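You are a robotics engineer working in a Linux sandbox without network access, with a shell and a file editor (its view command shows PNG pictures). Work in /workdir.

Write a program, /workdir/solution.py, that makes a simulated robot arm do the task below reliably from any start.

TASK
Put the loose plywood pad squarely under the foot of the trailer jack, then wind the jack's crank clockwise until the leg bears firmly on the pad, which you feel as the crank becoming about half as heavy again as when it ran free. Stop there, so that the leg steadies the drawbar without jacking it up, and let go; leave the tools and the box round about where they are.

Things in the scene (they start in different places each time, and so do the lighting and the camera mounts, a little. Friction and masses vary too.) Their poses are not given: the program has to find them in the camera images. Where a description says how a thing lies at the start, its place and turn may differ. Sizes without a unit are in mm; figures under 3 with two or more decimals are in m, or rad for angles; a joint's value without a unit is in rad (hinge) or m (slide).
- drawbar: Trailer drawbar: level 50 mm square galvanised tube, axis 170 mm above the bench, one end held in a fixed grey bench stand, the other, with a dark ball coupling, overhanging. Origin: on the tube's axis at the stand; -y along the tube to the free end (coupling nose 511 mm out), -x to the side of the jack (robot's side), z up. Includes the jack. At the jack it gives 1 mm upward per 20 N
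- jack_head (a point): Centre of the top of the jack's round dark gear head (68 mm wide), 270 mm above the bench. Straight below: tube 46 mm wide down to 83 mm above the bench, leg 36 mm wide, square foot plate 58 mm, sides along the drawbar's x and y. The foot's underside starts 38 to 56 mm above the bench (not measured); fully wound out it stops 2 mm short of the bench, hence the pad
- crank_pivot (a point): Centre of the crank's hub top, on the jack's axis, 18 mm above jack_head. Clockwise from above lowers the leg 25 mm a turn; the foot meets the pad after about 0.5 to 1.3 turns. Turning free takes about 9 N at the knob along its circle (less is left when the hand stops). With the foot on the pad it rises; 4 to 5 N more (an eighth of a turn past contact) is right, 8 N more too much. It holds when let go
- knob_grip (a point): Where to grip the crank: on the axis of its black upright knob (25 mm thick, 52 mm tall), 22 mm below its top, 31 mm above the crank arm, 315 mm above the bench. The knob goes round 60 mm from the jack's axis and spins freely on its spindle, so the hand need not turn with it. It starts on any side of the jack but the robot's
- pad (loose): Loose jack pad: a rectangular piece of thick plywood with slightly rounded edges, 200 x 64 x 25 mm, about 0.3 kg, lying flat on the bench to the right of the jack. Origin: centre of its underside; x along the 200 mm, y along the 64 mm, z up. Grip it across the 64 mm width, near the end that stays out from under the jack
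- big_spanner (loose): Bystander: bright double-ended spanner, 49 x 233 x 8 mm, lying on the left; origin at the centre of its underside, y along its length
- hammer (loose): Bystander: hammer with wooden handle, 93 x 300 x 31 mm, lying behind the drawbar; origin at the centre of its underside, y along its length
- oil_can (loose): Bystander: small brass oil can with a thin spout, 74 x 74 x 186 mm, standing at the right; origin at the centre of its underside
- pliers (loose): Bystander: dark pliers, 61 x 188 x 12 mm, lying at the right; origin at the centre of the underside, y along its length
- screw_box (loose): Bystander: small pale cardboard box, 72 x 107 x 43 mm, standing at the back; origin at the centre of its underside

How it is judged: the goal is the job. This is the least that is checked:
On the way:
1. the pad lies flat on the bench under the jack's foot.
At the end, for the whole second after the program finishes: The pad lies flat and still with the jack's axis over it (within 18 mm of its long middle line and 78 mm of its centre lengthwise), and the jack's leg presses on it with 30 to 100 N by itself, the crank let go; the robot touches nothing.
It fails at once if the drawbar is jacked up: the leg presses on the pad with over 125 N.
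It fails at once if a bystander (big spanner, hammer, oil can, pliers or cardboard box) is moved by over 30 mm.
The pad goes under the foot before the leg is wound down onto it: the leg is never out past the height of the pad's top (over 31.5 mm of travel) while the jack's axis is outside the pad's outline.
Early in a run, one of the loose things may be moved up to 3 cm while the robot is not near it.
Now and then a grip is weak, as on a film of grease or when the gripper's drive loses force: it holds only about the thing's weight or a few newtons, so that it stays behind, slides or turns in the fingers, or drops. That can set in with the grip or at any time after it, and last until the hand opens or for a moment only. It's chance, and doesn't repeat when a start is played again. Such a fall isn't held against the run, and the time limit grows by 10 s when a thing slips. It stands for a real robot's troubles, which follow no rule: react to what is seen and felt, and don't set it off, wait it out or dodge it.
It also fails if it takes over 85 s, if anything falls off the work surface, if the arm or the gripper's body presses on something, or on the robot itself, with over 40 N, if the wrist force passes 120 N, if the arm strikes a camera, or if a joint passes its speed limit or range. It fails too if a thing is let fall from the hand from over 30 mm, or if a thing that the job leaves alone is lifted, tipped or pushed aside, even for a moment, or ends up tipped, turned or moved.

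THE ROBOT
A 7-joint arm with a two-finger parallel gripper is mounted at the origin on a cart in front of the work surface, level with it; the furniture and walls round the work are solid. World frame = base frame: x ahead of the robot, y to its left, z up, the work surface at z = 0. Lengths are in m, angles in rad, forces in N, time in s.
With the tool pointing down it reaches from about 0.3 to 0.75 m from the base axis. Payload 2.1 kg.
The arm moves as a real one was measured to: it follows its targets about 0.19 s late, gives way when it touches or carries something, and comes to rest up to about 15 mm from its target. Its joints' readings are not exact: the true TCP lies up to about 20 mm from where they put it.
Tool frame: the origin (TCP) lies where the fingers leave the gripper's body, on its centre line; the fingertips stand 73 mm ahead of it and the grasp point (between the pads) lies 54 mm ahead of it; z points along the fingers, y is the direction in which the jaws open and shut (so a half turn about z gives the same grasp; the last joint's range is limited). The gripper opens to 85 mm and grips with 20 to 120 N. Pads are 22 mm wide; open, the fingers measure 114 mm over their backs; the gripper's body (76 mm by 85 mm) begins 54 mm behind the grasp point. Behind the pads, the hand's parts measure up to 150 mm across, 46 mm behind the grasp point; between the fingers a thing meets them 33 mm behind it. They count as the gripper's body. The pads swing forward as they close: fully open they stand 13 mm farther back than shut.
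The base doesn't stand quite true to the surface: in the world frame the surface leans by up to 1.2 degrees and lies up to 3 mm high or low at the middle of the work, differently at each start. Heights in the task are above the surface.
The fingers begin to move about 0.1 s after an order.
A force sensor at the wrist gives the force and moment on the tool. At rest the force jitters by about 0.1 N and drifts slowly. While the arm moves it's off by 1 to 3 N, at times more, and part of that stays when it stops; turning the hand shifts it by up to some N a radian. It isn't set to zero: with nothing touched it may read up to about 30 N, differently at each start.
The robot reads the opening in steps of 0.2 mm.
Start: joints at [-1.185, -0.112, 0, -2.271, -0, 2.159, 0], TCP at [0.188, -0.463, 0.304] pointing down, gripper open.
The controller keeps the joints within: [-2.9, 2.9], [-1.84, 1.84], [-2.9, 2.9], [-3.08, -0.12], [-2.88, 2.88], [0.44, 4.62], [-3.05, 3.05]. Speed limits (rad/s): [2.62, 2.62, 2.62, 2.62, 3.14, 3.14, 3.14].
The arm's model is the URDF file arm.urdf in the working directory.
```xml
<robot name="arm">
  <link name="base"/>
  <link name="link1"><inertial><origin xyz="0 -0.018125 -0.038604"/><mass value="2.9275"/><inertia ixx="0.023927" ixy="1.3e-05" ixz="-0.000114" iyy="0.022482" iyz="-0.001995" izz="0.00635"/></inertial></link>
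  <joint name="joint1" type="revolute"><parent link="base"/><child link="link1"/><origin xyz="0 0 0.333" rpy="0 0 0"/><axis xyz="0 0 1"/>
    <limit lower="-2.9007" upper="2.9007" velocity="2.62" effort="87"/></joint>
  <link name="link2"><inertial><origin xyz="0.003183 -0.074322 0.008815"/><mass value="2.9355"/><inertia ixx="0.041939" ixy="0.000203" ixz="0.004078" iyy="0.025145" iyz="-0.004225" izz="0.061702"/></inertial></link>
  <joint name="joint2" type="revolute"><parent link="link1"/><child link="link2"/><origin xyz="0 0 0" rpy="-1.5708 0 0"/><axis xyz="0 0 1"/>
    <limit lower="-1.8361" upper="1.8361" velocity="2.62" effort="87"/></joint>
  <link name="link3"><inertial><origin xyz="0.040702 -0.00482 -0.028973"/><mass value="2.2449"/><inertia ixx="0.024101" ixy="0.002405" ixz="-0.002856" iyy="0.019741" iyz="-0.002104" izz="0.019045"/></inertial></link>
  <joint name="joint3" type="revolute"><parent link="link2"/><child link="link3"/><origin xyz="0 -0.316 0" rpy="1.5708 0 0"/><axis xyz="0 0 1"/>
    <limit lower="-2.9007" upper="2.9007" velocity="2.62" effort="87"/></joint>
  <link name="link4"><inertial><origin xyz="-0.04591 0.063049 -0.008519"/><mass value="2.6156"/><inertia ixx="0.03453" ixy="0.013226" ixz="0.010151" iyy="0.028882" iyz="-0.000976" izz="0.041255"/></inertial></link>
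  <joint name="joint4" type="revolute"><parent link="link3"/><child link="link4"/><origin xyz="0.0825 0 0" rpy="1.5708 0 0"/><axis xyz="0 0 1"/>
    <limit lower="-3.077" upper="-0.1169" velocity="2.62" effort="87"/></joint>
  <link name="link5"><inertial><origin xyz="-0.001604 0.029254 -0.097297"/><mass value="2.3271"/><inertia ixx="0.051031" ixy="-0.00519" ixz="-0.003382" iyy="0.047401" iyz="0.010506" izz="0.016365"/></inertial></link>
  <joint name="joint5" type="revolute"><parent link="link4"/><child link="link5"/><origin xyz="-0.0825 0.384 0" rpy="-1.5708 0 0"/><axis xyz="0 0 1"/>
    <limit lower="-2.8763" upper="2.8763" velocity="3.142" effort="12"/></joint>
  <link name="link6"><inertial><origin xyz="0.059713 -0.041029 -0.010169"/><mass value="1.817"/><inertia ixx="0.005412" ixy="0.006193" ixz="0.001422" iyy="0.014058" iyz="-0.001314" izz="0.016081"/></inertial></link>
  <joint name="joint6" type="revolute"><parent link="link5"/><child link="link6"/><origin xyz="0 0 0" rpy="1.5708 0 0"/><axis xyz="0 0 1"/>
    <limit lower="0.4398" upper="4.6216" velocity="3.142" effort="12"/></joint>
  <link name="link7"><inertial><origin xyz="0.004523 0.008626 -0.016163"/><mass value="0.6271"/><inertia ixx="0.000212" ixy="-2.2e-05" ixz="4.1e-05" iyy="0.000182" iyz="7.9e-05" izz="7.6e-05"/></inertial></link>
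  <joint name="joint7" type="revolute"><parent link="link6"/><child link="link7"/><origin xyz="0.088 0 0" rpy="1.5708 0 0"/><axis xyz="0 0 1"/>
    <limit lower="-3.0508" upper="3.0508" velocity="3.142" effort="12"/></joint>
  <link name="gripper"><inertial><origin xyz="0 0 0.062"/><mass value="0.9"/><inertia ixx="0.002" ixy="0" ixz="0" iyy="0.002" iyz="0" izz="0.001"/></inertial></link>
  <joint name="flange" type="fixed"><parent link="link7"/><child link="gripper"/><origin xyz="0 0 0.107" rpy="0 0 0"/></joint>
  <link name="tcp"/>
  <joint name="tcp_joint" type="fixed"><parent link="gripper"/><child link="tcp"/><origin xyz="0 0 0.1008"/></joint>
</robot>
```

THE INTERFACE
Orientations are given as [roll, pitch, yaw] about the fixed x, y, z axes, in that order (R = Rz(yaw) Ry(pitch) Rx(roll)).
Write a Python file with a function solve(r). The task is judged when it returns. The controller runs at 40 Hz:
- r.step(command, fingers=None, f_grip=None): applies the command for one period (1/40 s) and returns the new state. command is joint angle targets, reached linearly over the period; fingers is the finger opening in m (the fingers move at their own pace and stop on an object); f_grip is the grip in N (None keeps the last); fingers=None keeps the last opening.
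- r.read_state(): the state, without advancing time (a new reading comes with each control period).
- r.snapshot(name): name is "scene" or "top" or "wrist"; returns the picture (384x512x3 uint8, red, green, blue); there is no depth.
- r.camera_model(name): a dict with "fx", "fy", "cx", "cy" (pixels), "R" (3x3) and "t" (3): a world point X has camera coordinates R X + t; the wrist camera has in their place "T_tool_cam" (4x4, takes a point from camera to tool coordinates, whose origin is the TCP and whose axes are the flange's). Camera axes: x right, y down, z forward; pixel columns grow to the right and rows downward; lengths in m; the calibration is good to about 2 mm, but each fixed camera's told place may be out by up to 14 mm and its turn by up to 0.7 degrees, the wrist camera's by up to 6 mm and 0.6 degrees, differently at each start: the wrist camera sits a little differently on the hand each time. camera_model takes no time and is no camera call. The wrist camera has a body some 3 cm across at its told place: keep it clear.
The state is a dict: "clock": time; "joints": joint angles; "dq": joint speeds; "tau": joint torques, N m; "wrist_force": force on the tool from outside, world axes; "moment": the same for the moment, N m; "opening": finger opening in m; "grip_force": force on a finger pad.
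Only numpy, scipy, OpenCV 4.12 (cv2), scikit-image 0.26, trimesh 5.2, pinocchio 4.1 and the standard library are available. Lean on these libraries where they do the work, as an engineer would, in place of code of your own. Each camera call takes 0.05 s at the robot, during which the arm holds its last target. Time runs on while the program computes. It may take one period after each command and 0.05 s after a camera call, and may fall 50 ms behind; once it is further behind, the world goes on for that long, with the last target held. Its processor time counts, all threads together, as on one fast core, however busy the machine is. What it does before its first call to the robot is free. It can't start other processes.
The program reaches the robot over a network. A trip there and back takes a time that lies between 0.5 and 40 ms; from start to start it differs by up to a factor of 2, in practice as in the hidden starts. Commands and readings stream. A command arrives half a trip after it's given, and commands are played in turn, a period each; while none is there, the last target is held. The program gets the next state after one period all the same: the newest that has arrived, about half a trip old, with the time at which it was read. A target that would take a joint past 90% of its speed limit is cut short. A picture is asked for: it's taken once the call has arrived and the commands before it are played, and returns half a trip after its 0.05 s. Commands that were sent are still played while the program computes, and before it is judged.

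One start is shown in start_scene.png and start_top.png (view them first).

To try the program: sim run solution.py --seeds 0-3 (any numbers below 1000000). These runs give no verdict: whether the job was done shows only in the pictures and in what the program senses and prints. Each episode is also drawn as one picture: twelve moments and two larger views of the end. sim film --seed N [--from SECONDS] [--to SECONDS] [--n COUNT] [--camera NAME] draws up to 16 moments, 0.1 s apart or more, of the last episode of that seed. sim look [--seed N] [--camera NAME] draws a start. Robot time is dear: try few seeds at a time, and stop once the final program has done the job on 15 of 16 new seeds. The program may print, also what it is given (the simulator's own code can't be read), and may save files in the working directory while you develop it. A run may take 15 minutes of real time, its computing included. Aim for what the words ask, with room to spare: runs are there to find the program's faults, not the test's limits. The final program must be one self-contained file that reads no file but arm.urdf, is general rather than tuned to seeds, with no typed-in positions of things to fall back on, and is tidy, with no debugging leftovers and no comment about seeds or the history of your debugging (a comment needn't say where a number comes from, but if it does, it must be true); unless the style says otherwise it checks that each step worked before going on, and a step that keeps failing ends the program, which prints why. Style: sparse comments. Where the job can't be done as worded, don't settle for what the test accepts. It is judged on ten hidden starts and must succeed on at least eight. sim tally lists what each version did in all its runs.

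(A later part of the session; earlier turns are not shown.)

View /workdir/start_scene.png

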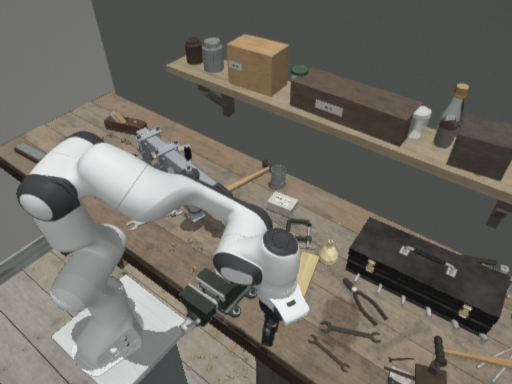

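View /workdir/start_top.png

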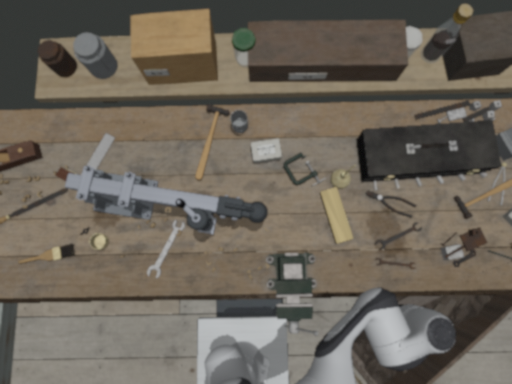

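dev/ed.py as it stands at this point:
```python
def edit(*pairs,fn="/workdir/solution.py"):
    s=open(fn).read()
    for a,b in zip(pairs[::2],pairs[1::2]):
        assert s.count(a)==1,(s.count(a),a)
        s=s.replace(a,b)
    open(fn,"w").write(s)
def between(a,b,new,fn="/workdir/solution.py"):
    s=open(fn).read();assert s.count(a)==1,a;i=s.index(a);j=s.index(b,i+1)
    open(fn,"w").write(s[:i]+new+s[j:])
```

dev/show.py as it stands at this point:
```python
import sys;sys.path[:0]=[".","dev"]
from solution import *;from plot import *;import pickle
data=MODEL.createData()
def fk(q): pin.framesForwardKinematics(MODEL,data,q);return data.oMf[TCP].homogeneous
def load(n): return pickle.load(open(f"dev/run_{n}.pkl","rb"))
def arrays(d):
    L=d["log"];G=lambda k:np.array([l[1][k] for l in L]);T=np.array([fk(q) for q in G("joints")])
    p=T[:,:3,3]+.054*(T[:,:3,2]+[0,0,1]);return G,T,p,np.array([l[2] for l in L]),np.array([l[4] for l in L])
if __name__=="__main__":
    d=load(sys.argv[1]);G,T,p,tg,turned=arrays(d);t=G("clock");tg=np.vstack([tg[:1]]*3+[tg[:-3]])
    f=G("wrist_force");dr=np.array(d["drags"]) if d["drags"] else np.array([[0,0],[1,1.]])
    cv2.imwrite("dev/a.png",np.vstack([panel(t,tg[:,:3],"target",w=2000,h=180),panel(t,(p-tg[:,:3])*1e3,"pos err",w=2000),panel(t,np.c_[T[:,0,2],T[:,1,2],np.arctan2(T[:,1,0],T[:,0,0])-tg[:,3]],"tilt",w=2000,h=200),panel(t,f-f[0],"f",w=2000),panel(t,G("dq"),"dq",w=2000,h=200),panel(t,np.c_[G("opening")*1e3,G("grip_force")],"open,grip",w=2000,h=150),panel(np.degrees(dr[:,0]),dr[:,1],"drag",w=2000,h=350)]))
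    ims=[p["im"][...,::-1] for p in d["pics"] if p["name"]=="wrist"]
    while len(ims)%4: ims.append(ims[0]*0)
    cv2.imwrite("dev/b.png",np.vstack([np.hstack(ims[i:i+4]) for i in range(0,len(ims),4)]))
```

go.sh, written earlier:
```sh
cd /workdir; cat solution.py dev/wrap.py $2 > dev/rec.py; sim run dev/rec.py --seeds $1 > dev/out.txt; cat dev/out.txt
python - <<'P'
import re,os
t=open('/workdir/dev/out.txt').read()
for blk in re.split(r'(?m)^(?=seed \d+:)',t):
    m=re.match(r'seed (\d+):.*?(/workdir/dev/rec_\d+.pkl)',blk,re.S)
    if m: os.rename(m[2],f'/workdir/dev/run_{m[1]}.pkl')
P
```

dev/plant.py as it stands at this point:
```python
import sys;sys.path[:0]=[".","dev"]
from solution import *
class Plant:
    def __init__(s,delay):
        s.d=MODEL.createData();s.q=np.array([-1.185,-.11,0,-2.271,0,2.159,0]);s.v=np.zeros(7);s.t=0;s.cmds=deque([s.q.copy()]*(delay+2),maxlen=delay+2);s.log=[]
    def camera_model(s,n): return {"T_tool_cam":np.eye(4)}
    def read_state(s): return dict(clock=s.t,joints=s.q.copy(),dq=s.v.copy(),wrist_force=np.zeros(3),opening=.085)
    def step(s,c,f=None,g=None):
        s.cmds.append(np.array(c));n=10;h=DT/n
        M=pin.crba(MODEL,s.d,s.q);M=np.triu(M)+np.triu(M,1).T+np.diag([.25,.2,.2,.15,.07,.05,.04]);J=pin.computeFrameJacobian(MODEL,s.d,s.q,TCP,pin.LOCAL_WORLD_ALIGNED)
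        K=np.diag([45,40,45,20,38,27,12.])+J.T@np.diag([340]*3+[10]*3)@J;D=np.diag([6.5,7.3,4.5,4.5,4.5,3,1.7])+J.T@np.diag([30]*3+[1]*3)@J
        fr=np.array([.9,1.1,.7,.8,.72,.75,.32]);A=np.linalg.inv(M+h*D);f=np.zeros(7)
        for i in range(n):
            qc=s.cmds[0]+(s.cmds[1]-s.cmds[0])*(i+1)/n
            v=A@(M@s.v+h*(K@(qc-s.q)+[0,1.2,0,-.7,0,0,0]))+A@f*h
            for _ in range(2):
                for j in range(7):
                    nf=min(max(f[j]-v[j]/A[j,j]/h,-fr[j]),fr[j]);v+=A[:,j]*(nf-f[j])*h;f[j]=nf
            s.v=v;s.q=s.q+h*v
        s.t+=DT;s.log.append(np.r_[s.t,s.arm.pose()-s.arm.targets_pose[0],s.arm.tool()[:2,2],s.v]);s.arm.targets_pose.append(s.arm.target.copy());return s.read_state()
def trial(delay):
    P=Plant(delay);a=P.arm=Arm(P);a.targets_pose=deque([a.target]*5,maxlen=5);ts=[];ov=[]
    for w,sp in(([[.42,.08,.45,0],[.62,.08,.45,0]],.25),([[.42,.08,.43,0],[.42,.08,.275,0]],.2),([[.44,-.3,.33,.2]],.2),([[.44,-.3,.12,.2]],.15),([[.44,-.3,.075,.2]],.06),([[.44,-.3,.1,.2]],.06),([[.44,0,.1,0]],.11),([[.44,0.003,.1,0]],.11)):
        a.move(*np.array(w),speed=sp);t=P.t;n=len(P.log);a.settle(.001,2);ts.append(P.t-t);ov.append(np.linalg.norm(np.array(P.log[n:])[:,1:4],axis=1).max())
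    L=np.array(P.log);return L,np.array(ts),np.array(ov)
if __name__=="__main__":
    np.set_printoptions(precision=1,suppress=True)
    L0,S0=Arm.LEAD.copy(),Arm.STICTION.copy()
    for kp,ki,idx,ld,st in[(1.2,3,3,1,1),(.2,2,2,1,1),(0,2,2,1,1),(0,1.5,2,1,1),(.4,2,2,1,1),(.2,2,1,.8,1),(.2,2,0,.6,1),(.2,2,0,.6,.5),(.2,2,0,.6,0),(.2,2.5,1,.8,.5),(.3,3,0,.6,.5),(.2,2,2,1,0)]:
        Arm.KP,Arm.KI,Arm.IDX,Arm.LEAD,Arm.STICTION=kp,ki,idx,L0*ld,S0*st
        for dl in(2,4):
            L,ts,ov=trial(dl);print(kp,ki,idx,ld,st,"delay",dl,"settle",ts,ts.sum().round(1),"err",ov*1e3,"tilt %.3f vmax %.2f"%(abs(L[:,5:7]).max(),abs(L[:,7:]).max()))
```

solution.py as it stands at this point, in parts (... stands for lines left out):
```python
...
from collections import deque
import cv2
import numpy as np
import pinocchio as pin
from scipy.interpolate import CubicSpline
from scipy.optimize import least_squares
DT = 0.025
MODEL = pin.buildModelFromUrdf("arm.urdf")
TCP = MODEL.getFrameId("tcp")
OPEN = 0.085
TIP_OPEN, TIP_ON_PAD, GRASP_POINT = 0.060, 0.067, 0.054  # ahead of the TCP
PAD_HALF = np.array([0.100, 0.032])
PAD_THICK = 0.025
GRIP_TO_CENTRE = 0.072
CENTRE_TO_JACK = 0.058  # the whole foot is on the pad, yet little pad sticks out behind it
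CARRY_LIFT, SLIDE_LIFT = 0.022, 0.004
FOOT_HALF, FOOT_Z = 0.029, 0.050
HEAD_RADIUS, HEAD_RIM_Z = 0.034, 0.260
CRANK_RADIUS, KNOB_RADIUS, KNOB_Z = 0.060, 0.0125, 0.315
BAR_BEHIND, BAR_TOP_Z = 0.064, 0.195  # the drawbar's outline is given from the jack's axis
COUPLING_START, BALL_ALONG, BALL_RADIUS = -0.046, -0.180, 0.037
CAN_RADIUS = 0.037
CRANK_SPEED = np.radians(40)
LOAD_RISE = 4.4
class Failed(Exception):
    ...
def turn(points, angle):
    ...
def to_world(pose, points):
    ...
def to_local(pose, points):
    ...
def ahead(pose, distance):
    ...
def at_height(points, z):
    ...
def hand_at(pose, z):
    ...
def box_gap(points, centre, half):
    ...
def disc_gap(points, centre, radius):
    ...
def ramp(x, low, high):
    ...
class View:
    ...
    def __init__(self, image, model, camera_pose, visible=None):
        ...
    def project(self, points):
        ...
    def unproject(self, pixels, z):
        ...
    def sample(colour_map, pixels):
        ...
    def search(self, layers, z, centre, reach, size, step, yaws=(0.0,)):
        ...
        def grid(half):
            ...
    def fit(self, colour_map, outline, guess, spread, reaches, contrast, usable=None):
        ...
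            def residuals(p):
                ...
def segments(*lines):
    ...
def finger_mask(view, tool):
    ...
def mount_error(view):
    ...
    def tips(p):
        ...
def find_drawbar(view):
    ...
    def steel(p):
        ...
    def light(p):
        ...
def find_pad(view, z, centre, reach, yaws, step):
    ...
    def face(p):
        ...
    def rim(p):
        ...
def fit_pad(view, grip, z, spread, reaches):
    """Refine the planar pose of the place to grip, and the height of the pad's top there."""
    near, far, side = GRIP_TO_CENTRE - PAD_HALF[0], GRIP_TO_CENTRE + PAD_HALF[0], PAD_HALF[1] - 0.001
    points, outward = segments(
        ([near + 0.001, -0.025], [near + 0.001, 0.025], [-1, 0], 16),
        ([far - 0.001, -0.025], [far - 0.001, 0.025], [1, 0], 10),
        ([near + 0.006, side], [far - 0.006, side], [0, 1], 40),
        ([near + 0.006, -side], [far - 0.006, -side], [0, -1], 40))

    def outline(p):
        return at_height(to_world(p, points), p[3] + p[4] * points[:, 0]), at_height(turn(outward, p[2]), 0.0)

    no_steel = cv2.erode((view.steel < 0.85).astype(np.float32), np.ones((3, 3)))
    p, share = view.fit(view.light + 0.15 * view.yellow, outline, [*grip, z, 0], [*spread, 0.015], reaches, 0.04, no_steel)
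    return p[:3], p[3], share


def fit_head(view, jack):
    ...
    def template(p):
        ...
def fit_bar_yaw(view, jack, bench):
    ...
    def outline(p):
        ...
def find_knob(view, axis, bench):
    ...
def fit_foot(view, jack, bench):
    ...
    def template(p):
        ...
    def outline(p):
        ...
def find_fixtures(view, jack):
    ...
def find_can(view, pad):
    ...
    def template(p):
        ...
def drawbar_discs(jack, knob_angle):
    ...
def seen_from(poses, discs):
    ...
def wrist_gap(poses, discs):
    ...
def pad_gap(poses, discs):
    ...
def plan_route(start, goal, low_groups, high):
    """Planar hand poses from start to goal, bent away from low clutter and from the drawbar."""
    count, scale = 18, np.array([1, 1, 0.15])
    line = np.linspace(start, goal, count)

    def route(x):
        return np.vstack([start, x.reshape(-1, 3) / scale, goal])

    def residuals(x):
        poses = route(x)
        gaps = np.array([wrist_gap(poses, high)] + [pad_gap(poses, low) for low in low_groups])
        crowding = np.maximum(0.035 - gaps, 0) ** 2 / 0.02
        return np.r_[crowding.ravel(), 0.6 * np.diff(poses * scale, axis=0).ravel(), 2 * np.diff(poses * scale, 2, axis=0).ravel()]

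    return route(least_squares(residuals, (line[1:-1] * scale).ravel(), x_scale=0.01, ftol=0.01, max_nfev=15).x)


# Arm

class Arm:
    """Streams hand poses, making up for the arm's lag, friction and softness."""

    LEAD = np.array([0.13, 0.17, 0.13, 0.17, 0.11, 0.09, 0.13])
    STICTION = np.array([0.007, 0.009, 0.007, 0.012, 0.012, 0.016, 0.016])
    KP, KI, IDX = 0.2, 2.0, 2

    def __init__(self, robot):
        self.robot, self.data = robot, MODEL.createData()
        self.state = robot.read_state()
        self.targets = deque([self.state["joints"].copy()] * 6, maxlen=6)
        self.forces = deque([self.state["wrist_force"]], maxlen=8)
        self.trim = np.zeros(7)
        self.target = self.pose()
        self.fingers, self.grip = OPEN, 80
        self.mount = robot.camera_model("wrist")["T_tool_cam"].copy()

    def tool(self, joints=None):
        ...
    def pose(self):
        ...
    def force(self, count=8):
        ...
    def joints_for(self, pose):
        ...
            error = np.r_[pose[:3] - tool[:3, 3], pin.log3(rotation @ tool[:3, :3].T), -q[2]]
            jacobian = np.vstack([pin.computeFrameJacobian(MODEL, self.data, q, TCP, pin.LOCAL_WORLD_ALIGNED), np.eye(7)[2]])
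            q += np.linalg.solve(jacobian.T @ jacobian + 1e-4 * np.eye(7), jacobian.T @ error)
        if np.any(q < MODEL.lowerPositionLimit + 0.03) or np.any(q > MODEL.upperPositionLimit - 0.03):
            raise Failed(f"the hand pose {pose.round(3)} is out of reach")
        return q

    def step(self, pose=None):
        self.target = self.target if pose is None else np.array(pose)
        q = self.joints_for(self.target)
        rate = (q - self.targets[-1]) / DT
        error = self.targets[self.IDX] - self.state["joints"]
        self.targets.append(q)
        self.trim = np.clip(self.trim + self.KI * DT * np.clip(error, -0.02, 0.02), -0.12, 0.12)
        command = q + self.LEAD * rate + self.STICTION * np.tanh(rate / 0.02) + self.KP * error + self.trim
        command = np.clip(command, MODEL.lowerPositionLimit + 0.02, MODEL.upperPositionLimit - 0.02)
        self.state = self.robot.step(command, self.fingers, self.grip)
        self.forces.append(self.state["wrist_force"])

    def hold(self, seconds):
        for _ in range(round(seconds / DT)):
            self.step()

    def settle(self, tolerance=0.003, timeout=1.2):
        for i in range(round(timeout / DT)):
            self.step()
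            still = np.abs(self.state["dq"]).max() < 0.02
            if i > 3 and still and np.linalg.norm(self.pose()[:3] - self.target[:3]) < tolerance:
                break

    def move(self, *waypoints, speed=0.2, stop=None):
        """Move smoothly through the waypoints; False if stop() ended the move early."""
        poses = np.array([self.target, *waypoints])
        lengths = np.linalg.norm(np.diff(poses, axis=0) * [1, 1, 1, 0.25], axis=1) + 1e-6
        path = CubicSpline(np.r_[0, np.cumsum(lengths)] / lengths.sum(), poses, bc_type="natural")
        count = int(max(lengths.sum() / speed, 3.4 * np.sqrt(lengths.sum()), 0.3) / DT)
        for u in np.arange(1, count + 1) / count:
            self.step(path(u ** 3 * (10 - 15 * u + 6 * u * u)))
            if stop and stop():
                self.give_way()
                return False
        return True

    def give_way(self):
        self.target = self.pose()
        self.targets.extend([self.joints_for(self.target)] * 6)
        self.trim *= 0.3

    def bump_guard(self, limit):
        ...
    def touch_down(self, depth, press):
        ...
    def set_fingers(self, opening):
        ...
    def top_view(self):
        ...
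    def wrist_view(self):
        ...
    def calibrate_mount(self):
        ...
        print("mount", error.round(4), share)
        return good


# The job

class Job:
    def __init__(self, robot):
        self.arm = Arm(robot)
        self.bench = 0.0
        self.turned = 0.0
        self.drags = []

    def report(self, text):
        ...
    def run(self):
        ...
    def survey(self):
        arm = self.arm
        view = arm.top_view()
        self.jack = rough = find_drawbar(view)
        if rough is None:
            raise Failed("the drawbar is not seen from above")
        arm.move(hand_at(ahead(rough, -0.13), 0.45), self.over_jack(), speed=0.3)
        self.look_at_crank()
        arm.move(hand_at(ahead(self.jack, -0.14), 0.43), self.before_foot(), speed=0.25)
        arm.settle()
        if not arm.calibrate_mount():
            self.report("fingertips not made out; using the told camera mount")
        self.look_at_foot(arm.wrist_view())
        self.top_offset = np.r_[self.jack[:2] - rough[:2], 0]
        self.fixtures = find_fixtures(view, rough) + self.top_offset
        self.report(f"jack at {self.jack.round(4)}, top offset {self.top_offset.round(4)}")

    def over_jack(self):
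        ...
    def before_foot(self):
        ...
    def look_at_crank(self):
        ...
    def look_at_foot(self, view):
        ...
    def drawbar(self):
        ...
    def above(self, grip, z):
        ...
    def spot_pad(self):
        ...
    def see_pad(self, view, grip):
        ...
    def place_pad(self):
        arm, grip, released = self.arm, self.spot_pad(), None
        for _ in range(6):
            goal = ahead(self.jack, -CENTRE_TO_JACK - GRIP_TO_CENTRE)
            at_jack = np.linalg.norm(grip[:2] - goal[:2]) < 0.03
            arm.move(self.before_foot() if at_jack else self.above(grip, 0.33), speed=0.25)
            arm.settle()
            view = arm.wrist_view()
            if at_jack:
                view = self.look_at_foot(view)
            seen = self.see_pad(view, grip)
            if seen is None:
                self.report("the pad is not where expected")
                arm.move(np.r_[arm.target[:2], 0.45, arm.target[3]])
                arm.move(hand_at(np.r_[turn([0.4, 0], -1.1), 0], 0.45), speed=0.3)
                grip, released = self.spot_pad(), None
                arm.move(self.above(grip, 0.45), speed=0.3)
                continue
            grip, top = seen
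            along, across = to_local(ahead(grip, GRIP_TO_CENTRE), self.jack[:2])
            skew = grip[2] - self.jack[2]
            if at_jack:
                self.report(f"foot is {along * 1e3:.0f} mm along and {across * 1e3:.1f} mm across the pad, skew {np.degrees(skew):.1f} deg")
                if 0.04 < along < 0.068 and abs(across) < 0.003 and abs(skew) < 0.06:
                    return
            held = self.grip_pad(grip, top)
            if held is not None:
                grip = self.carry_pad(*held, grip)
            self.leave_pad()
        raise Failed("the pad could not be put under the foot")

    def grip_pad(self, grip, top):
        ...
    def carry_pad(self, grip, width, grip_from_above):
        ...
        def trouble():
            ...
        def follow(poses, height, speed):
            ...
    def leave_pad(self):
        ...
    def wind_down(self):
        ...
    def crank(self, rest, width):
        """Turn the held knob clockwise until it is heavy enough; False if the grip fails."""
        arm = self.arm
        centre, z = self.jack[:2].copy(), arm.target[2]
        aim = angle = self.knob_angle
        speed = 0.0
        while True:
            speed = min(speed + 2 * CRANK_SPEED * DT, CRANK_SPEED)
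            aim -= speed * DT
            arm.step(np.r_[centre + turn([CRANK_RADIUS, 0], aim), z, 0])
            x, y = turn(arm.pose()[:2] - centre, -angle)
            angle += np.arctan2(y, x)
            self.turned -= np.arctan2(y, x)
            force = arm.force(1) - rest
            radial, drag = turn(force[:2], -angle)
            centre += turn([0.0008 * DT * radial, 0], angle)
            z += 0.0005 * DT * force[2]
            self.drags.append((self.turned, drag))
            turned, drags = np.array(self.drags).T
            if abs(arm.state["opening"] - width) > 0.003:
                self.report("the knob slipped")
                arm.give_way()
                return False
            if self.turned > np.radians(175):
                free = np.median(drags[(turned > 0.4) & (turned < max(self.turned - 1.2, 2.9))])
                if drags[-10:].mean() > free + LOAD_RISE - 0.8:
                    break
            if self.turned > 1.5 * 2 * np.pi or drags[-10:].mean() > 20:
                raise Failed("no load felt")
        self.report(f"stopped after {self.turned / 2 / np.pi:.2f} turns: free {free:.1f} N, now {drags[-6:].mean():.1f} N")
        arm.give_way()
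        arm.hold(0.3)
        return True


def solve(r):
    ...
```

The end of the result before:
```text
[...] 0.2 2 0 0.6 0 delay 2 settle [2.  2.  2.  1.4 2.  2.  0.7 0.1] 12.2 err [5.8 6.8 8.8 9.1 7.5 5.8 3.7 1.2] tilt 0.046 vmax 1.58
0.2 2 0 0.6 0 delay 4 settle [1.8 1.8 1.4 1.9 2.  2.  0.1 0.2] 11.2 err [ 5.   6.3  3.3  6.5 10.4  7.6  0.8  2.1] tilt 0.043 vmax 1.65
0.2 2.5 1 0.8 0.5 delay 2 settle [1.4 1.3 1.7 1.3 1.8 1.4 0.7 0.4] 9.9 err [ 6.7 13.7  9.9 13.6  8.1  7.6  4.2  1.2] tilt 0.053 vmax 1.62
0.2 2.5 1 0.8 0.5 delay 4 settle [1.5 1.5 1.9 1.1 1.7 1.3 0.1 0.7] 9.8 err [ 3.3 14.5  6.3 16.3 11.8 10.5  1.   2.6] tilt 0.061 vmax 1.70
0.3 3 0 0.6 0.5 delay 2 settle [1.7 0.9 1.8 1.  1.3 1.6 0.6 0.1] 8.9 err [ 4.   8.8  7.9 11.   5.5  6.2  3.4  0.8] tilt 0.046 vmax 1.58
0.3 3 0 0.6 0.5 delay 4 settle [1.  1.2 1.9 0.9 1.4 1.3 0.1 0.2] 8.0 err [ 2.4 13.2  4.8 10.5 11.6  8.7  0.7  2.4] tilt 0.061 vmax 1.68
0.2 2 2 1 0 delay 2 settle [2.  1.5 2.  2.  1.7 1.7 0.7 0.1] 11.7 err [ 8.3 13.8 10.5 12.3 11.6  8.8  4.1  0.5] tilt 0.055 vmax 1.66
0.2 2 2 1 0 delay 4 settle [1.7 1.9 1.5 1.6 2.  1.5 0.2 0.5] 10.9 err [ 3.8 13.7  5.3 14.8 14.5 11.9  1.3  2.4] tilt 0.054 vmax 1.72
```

```bash
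cd /workdir; cat > dev/e4.py <<'E'
from ed import *
between("    LEAD = np.array","    def __init__(self, robot):\n        self.robot",'''    STIFFNESS = np.diag([45, 40, 45, 22, 38, 27, 12]), np.diag([340] * 3 + [10] * 3)  # at the joints, at the tool
    DAMPING = np.diag([6.5, 7.3, 4.5, 4.8, 4.5, 3, 1.7]), np.diag([30] * 3 + [1] * 3)
    ROTORS = np.array([0.25, 0.2, 0.2, 0.15, 0.07, 0.05, 0.04])
    FRICTION = np.array([0.8, 0.9, 0.6, 0.7, 0.65, 0.7, 0.3])
    KP, KI, IDX = 0.2, 2.0, 2

''')
between("        rate = (q - self.targets[-1])","        command = np.clip(command",'''        error = self.targets[self.IDX] - self.state["joints"]
        self.targets.append(q)
        q, rate = self.targets[-2], (q - self.targets[-3]) / (2 * DT)
        acceleration = (self.targets[-1] - 2 * q + self.targets[-3]) / DT ** 2
        jacobian = pin.computeFrameJacobian(MODEL, self.data, q, TCP, pin.LOCAL_WORLD_ALIGNED)
        stiffness, damping = (a + jacobian.T @ b @ jacobian for a, b in (self.STIFFNESS, self.DAMPING))
        torque = (pin.crba(MODEL, self.data, q) @ acceleration + self.ROTORS * acceleration
                  + damping @ rate + self.FRICTION * np.tanh(rate / 0.01))
        self.trim = np.clip(self.trim + self.KI * DT * np.clip(error, -0.02, 0.02), -0.12, 0.12)
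        command = q + np.linalg.solve(stiffness, torque) + self.KP * error + self.trim
''')
edit("copy()] * 6, maxlen=6)","copy()] * 7, maxlen=7)","(self.target)] * 6)","(self.target)] * 7)",
'self.targets = deque([self.state["joints"].copy()] * 7, maxlen=7)','self.targets = deque([self.state["joints"]], maxlen=7)',
"        self.target = self.pose()\n        self.fingers","        self.give_way()\n        self.fingers",
"3.4 * np.sqrt","3.8 * np.sqrt")
between('    L0,S0=','        for dl in','''    for kp,ki,idx in[(.2,2,3),(.2,2,2),(.2,3,3),(.4,3,3),(.4,4,3),(.6,3,3),(0,3,3)]:
        Arm.KP,Arm.KI,Arm.IDX=kp,ki,idx
''',fn="/workdir/dev/plant.py")
edit("for dl in(2,4):","for dl,GAIN in((2,1.2),(3,1),(4,.85)):",'print(kp,ki,idx,ld,st,','print(kp,ki,idx,',"        fr=np.array","        K=K*GAIN\n        fr=np.array","class Plant","GAIN=1\nclass Plant","[a.target]*5,maxlen=5","[a.target]*(delay+2),maxlen=delay+2",fn="/workdir/dev/plant.py")
E
python dev/e4.py; OMP_NUM_THREADS=1 python dev/plant.py; python -c "
import pinocchio as p,numpy as np;m=p.buildModelFromUrdf('arm.urdf');M=p.crba(m,m.createData(),np.ones(7));print(abs(M-M.T).max())"
```

```text
0.2 2 3 delay 2 settle [1.1 1.7 1.5 1.5 0.9 1.4 1.5 0.9] 10.4 err [3.1 3.3 3.1 3.3 1.9 1.4 2.1 3.3] tilt 0.014 vmax 1.54
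0.2 2 3 delay 3 settle [2.  1.8 1.6 1.6 1.4 1.1 1.5 0.6] 11.6 err [2.8 3.8 3.3 3.  1.7 2.7 1.6 1.7] tilt 0.010 vmax 1.60
0.2 2 3 delay 4 settle [1.9 2.  1.5 1.6 2.  2.  1.3 2. ] 14.3 err [ 5.9 10.2 11.4  7.4  4.5  3.7  5.6  1.5] tilt 0.030 vmax 1.58
0.2 2 2 delay 2 settle [1.4 1.1 1.2 1.1 1.9 2.  1.1 1. ] 10.6 err [5.6 3.6 6.4 6.3 3.9 3.  4.  3.5] tilt 0.021 vmax 1.53
0.2 2 2 delay 3 settle [0.1 0.7 0.1 0.1 0.1 2.  0.1 0.1] 3.5 err [0.8 1.6 0.6 0.5 0.9 1.5 0.6 0.6] tilt 0.007 vmax 1.55
0.2 2 2 delay 4 settle [2.  1.6 1.8 1.5 0.8 1.2 1.6 1.6] 12.1 err [5.  7.8 7.4 5.7 4.4 6.2 4.1 3.1] tilt 0.021 vmax 1.58
0.2 3 3 delay 2 settle [1.  1.1 1.  1.  1.7 1.3 0.9 0.8] 8.9 err [2.6 2.9 2.3 3.  3.6 2.6 1.4 3.2] tilt 0.014 vmax 1.53
0.2 3 3 delay 3 settle [1.6 1.1 1.  1.1 2.  1.1 1.3 0.6] 9.7 err [1.9 4.1 2.5 2.5 3.7 4.8 1.1 2.1] tilt 0.013 vmax 1.61
0.2 3 3 delay 4 settle [1.8 1.4 2.  1.1 2.  2.  1.  1. ] 12.3 err [10.3  9.8  8.5 11.   7.4  5.5  4.2  3.5] tilt 0.033 vmax 1.60
0.4 3 3 delay 2 settle [0.9 1.1 1.1 1.  1.3 1.2 1.  0.6] 8.3 err [2.3 2.2 2.1 2.9 3.8 2.4 1.5 3.2] tilt 0.011 vmax 1.53
0.4 3 3 delay 3 settle [1.5 1.5 1.4 1.1 1.8 1.4 1.3 0.9] 10.9 err [2.  2.7 2.  2.4 3.7 4.2 1.2 2.3] tilt 0.008 vmax 1.60
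0.4 3 3 delay 4 settle [2.  1.3 2.  1.  1.7 1.2 1.  0.6] 10.8 err [8.3 7.8 8.2 8.4 7.5 5.6 3.5 3.3] tilt 0.028 vmax 1.62
0.4 4 3 delay 2 settle [0.9 1.1 0.9 0.9 0.9 0.9 0.7 0.6] 6.8 err [1.9 1.5 1.4 2.9 4.9 2.5 1.1 2.9] tilt 0.010 vmax 1.53
0.4 4 3 delay 3 settle [1.1 1.  1.1 0.9 1.  1.1 0.9 0.4] 7.6 err [2.1 2.5 1.4 2.1 5.2 3.8 1.1 2. ] tilt 0.010 vmax 1.61
0.4 4 3 delay 4 settle [1.5 0.9 2.  0.8 1.4 1.1 0.8 0.6] 9.1 err [10.9  6.8  6.4  7.4 10.1  5.9  2.6  3.2] tilt 0.042 vmax 1.63
0.6 3 3 delay 2 settle [1.  1.3 1.3 1.2 1.1 1.2 1.1 0.6] 8.7 err [1.9 2.  2.1 2.2 3.4 2.3 1.5 2.9] tilt 0.010 vmax 1.53
0.6 3 3 delay 3 settle [1.1 1.4 1.2 1.  1.7 1.2 0.1 0.1] 7.9 err [1.8 2.  2.1 2.3 3.8 4.1 1.1 0.4] tilt 0.007 vmax 1.61
0.6 3 3 delay 4 settle [1.3 1.  1.4 1.2 1.9 1.5 1.3 1. ] 10.4 err [6.2 5.9 7.1 6.5 8.3 6.  3.9 2.6] tilt 0.025 vmax 1.63
0 3 3 delay 2 settle [1.1 1.  0.9 0.7 0.8 1.5 1.  0.8] 7.9 err [2.  4.1 2.6 2.7 2.9 1.6 1.6 3.7] tilt 0.021 vmax 1.54
0 3 3 delay 3 settle [0.6 1.1 1.8 1.3 0.7 0.8 1.2 0.8] 8.4 err [2.8 5.2 2.4 3.7 5.4 2.3 1.4 2.4] tilt 0.020 vmax 1.61
0 3 3 delay 4 settle [2.  2.  2.  2.  1.7 2.  2.  0.3] 14.0 err [12.2 12.4 10.9 13.7  8.9  4.8  5.3  1.7] tilt 0.042 vmax 1.58
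0.0
```

```bash
cd /workdir; cat > dev/e5.py <<'E'
from ed import *
edit("        self.trim = np.clip(self.trim + self.KI * DT * np.clip(error, -0.02, 0.02), -0.12, 0.12)",
"        calm = 1 / (1 + np.sum((self.targets[-1] - self.targets[0]) ** 2) / self.CALM ** 2)\n        self.trim = np.clip(self.trim + self.KI * DT * calm * np.clip(error, -0.02, 0.02), -0.12, 0.12)","    KP, KI, IDX = 0.2, 2.0, 2","    KP, KI, IDX, CALM = 0.4, 3.0, 2, 0.03")
between('    for kp,ki,idx in','        for dl,','''    for kp,ki,idx in[(.4,3,.015),(.4,3,.03),(.4,3,.06),(.4,4,.015),(.4,4,.03),(.6,4,.03),(.6,4,9)]:
        Arm.KP,Arm.KI,Arm.CALM=kp,ki,idx
''',fn="/workdir/dev/plant.py")
edit("((2,1.2),(3,1),(4,.85))","((2,1.1),(3,1),(4,.9))","settle(.001,2)","settle(.0015,2)",fn="/workdir/dev/plant.py")
E
python dev/e5.py; OMP_NUM_THREADS=1 python dev/plant.py
```

```text
0.4 3 0.015 delay 2 settle [0.8 0.5 0.1 0.1 0.5 1.3 0.8 0.8] 4.8 err [2.  2.3 1.1 1.5 1.6 3.  2.1 2. ] tilt 0.010 vmax 1.54
0.4 3 0.015 delay 3 settle [0.8 0.5 0.1 0.1 0.1 0.1 0.1 0.1] 2.1 err [2.3 2.2 1.4 1.3 1.4 1.6 1.  0.7] tilt 0.010 vmax 1.55
0.4 3 0.015 delay 4 settle [0.9 0.6 1.1 1.2 1.3 1.8 0.7 0.3] 7.9 err [3.3 2.1 2.5 4.1 3.2 3.8 2.2 1.4] tilt 0.019 vmax 1.56
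0.4 3 0.03 delay 2 settle [0.1 0.1 0.9 0.3 1.2 1.5 0.7 0.6] 5.4 err [1.3 1.4 1.6 3.  2.3 3.6 1.9 2.9] tilt 0.009 vmax 1.54
0.4 3 0.03 delay 3 settle [0.1 0.1 0.1 0.1 0.1 0.1 0.1 0.1] 1.0 err [1.4 1.2 1.1 1.1 1.5 1.3 0.6 0.7] tilt 0.007 vmax 1.55
0.4 3 0.03 delay 4 settle [0.8 0.6 1.1 1.1 1.2 1.2 0.8 0.8] 7.5 err [2.8 1.7 3.1 3.6 4.  3.6 2.1 1.8] tilt 0.018 vmax 1.56
0.4 3 0.06 delay 2 settle [0.1 0.5 0.7 0.4 1.  1.4 0.7 0.6] 5.3 err [1.3 2.5 2.7 4.  3.5 3.8 2.1 2.8] tilt 0.008 vmax 1.54
0.4 3 0.06 delay 3 settle [0.1 0.1 0.1 0.1 0.1 0.1 0.1 0.1] 1.0 err [0.9 1.1 0.8 0.7 1.4 1.1 0.6 0.6] tilt 0.007 vmax 1.55
0.4 3 0.06 delay 4 settle [0.5 1.1 0.8 1.6 0.5 0.6 1.1 0.9] 7.1 err [2.6 2.1 4.2 4.  5.6 3.2 2.5 2.5] tilt 0.009 vmax 1.57
0.4 4 0.015 delay 2 settle [0.6 0.4 0.1 0.3 0.8 1.1 0.7 0.7] 4.8 err [1.8 2.5 1.  1.8 1.9 3.3 2.4 3.3] tilt 0.010 vmax 1.54
0.4 4 0.015 delay 3 settle [0.7 0.4 0.1 0.5 0.7 1.4 0.7 0.1] 4.5 err [2.1 2.4 1.2 1.7 2.  3.  2.  1.3] tilt 0.014 vmax 1.55
0.4 4 0.015 delay 4 settle [1.  0.5 1.  1.  1.1 1.4 0.6 0.3] 6.7 err [3.1 2.1 3.4 3.2 3.5 3.4 1.9 1.3] tilt 0.022 vmax 1.56
0.4 4 0.03 delay 2 settle [0.1 0.4 0.6 0.3 0.8 1.1 0.5 0.7] 4.5 err [1.  1.9 1.7 3.8 3.  3.  1.7 3. ] tilt 0.008 vmax 1.54
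0.4 4 0.03 delay 3 settle [0.1 0.1 0.1 0.1 0.1 0.1 0.1 0.1] 1.0 err [1.1 1.1 1.2 1.3 1.  1.3 0.6 0.6] tilt 0.007 vmax 1.55
0.4 4 0.03 delay 4 settle [0.5 0.5 0.9 1.8 0.4 1.1 0.4 0.7] 6.5 err [2.6 1.7 3.6 3.6 3.1 2.1 2.6 2. ] tilt 0.021 vmax 1.56
0.6 4 0.03 delay 2 settle [0.1 0.4 0.1 0.3 0.7 1.  0.6 0.4] 3.6 err [0.9 1.5 1.5 2.3 2.7 3.4 1.5 2.7] tilt 0.008 vmax 1.54
0.6 4 0.03 delay 3 settle [0.1 0.1 0.1 0.1 0.1 0.1 0.1 0.1] 1.0 err [1.  1.  1.  1.1 1.4 1.2 0.5 0.5] tilt 0.007 vmax 1.55
0.6 4 0.03 delay 4 settle [0.4 0.1 0.7 1.  1.  0.8 0.8 0.6] 5.3 err [2.  1.5 2.8 3.3 4.6 3.6 1.7 2. ] tilt 0.012 vmax 1.57
0.6 4 9 delay 2 settle [0.8 0.7 0.6 0.8 0.7 0.8 0.4 0.2] 5.0 err [2.8 2.4 2.5 3.8 5.8 4.1 1.6 2. ] tilt 0.011 vmax 1.48
0.6 4 9 delay 3 settle [0.1 0.1 0.1 0.1 0.1 0.3 0.1 0.1] 1.2 err [1.4 1.2 0.8 0.4 0.6 1.9 0.3 0.3] tilt 0.007 vmax 1.55
0.6 4 9 delay 4 settle [0.5 1.  1.  0.8 0.9 1.3 1.1 0.6] 7.2 err [3.2 4.4 2.8 2.9 8.2 3.8 2.1 2.6] tilt 0.025 vmax 1.63
```

```bash
cd /workdir; cat > dev/e6.py <<'E'
from ed import *
edit("    KP, KI, IDX, CALM = 0.4, 3.0, 2, 0.03\n","","self.KI * DT","3.5 * DT","self.KP * error","0.45 * error","self.targets[self.IDX]","self.targets[2]","self.CALM ** 2","0.03 ** 2",
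"def step(self, pose=None):","def step(self, pose=None, push=(0, 0)):",
"self.FRICTION * np.tanh(rate / 0.01))","self.FRICTION * np.tanh(rate / 0.01) + jacobian[:2].T @ push)",
"def settle(self, tolerance=0.003, timeout=1.2):","def settle(self, tolerance=0.008, timeout=1.5):",
"view.fit(view.light + 0.15 * view.yellow, outline","view.fit(np.log(view.light + 0.05) + 0.15 * view.yellow, outline",
"        speed = 0.0\n","        speed = push = 0.0\n",
"            arm.step(np.r_[centre + turn([CRANK_RADIUS, 0], aim), z, 0])","            arm.step(np.r_[centre + turn([CRANK_RADIUS, 0], aim), z, 0], turn([0, -push], aim))",
"            centre += turn([0.0008 * DT * radial, 0], angle)\n            z += 0.0005 * DT * force[2]","            push += 2 * DT * (drag - push)\n            centre += turn([0.001 * DT * radial, 0], angle)\n            z += 0.0007 * DT * force[2]",
"self.over_jack(), speed=0.3)","self.over_jack(), speed=0.22)","self.before_foot(), speed=0.25)","self.before_foot(), speed=0.16)",
"self.above(grip, 0.33), speed=0.25)","self.above(grip, 0.33))",
)
E
python dev/e6.py; bash dev/go.sh 7,10,102; python dev/show.py 10
```

View /workdir/dev/a.png

```text
seed 7: ran (42.4 s, 0.31 s of it while the program computed)
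  peaks (forces smoothed over 0.04 s; joint_speed as a share of its limit): {'wrist_N': 15.09, 'joint_speed': 0.59}
  printed:
      4.4 s  head [0.5579 0.0961] 0.0109 1.00 knob -0.34695087191321644
    mount [-0.0019  0.0018 -0.004 ] 1.0
      6.8 s  foot [ 0.5652  0.108  -0.0191] 0.83
      6.8 s  jack at [ 0.5652  0.108  -0.0191], top offset [ 0.0202 -0.002   0.    ]
    padscore 0.586502
    padscore 0.56230867
      9.6 s  pad [ 0.4655 -0.302  -0.1981] 0.0351 0.92
     11.5 s  close pad [ 0.4592 -0.2968 -0.1921] 0.0295 0.45
     13.0 s  route split 13 can [[ 0.676 -0.36   0.037]] gaps 0.025 0.022 0.016 width 0.062328999999999996
     18.3 s  touch at 0.0041
     21.0 s  touch at 0.0015
     23.8 s  foot [ 0.5659  0.1083 -0.0185] 0.92
    padscore 0.4333741
     23.8 s  pad [ 0.4402  0.1086 -0.0062] 0.0388 0.58
     23.8 s  foot is 54 mm along and 0.5 mm across the pad, skew 0.7 deg
     27.4 s  head [0.5593 0.0975] 0.0055 1.00 knob -0.33133861692357
     30.1 s  knob width 0.023549999999999998 force [-1.4 -0.4  1.2]
     38.7 s  stopped after 0.89 turns: free 9.3 N, now 13.2 N
     40.9 s  done
    /workdir/dev/rec_1799225598375149949.pkl
seed 10: ran (52.15 s, 0.54 s of it while the program computed)
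  peaks (forces smoothed over 0.04 s; joint_speed as a share of its limit): {'wrist_N': 18.81, 'joint_speed': 0.54}
  printed:
      4.0 s  head [0.5248 0.0031] 0.0072 1.00 knob 0.0815430537548042
    mount [0.0012 0.0039 0.0003] 0.9375
      6.4 s  foot [ 0.5226  0.0128 -0.0883] 0.96
      6.4 s  jack at [ 0.5226  0.0128 -0.0883], top offset [ 0.0176 -0.0112  0.    ]
    padscore 0.55216503
    padscore 0.654358
      8.8 s  pad [ 0.4338 -0.2866 -0.0151] 0.0473 1.00
     10.7 s  close pad [ 0.4332 -0.2812 -0.0066] 0.0361 0.52
     12.2 s  route split 11 can [[ 0.638 -0.375  0.037]] gaps 0.018 0.019 0.032 width 0.062015
     17.0 s  touch at 0.0019
     20.4 s  touch at 0.0008
     23.1 s  foot [ 0.5246  0.0133 -0.0878] 0.94
    padscore 0.46920544
     23.1 s  pad [ 0.3969  0.0203 -0.0819] 0.0476 0.64
     23.1 s  foot is 56 mm along and 3.4 mm across the pad, skew 0.3 deg
     24.8 s  close pad [ 0.3904  0.0236 -0.0708] 0.0375 0.41
     26.4 s  route split 0 can [] gaps 0.027 0.075 1.000 width 0.062015
     29.5 s  touch at 0.0006
     32.3 s  foot [ 0.5252  0.0125 -0.088 ] 0.96
    padscore 0.46187255
     32.3 s  pad [ 0.3966  0.0233 -0.0742] 0.0470 0.65
     32.3 s  foot is 57 mm along and -1.2 mm across the pad, skew 0.8 deg
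     35.8 s  head [0.5233 0.0066] 0.0060 1.00 knob 0.08940240789240313
     39.2 s  knob width 0.023393 force [-2.  -0.5  1. ]
     48.5 s  stopped after 0.97 turns: free 9.3 N, now 13.5 N
     50.7 s  done
    /workdir/dev/rec_1799225606343438048.pkl
seed 102: ran (43.29 s, 0.42 s of it while the program computed)
  peaks (forces smoothed over 0.04 s; joint_speed as a share of its limit): {'wrist_N': 16.73, 'joint_speed': 0.59}
  printed:
      4.1 s  head [0.4933 0.0452] 0.0001 1.00 knob -0.49879014941713595
    mount [-0.0045  0.001   0.0023] 1.0
      6.6 s  foot [ 0.497   0.055  -0.0139] 0.75
      6.6 s  jack at [ 0.497   0.055  -0.0139], top offset [ 0.    -0.009  0.   ]
    padscore 0.4120197
    padscore 0.35148293
      9.3 s  pad [ 0.4397 -0.3132  0.4243] 0.0416 1.00
     11.2 s  close pad [ 0.447  -0.3063  0.4323] 0.0281 0.36
     12.8 s  route split 11 can [[ 0.687 -0.366  0.037]] gaps 0.015 0.017 0.088 width 0.062172
     18.4 s  touch at 0.0024
     22.1 s  touch at 0.0005
     25.0 s  foot [ 0.501   0.0559 -0.0138] 0.83
    padscore 0.4002124
     25.0 s  pad [ 0.3645  0.0551 -0.01  ] 0.0407 0.69
     25.0 s  foot is 64 mm along and 2.2 mm across the pad, skew 0.2 deg
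     28.5 s  head [0.4982 0.0462] 0.0022 1.00 knob -0.5070908263734656
     31.3 s  knob width 0.023393 force [-1.4 -0.2  1.1]
     39.6 s  stopped after 0.85 turns: free 9.2 N, now 13.4 N
     41.8 s  done
    /workdir/dev/rec_1799225595370764540.pkl
seed 7 drawn, picture: /workdir/pics/film_19_7.png
seed 10 drawn, picture: /workdir/pics/film_19_10.png
seed 102 drawn, picture: /workdir/pics/film_19_102.png
3 run
```

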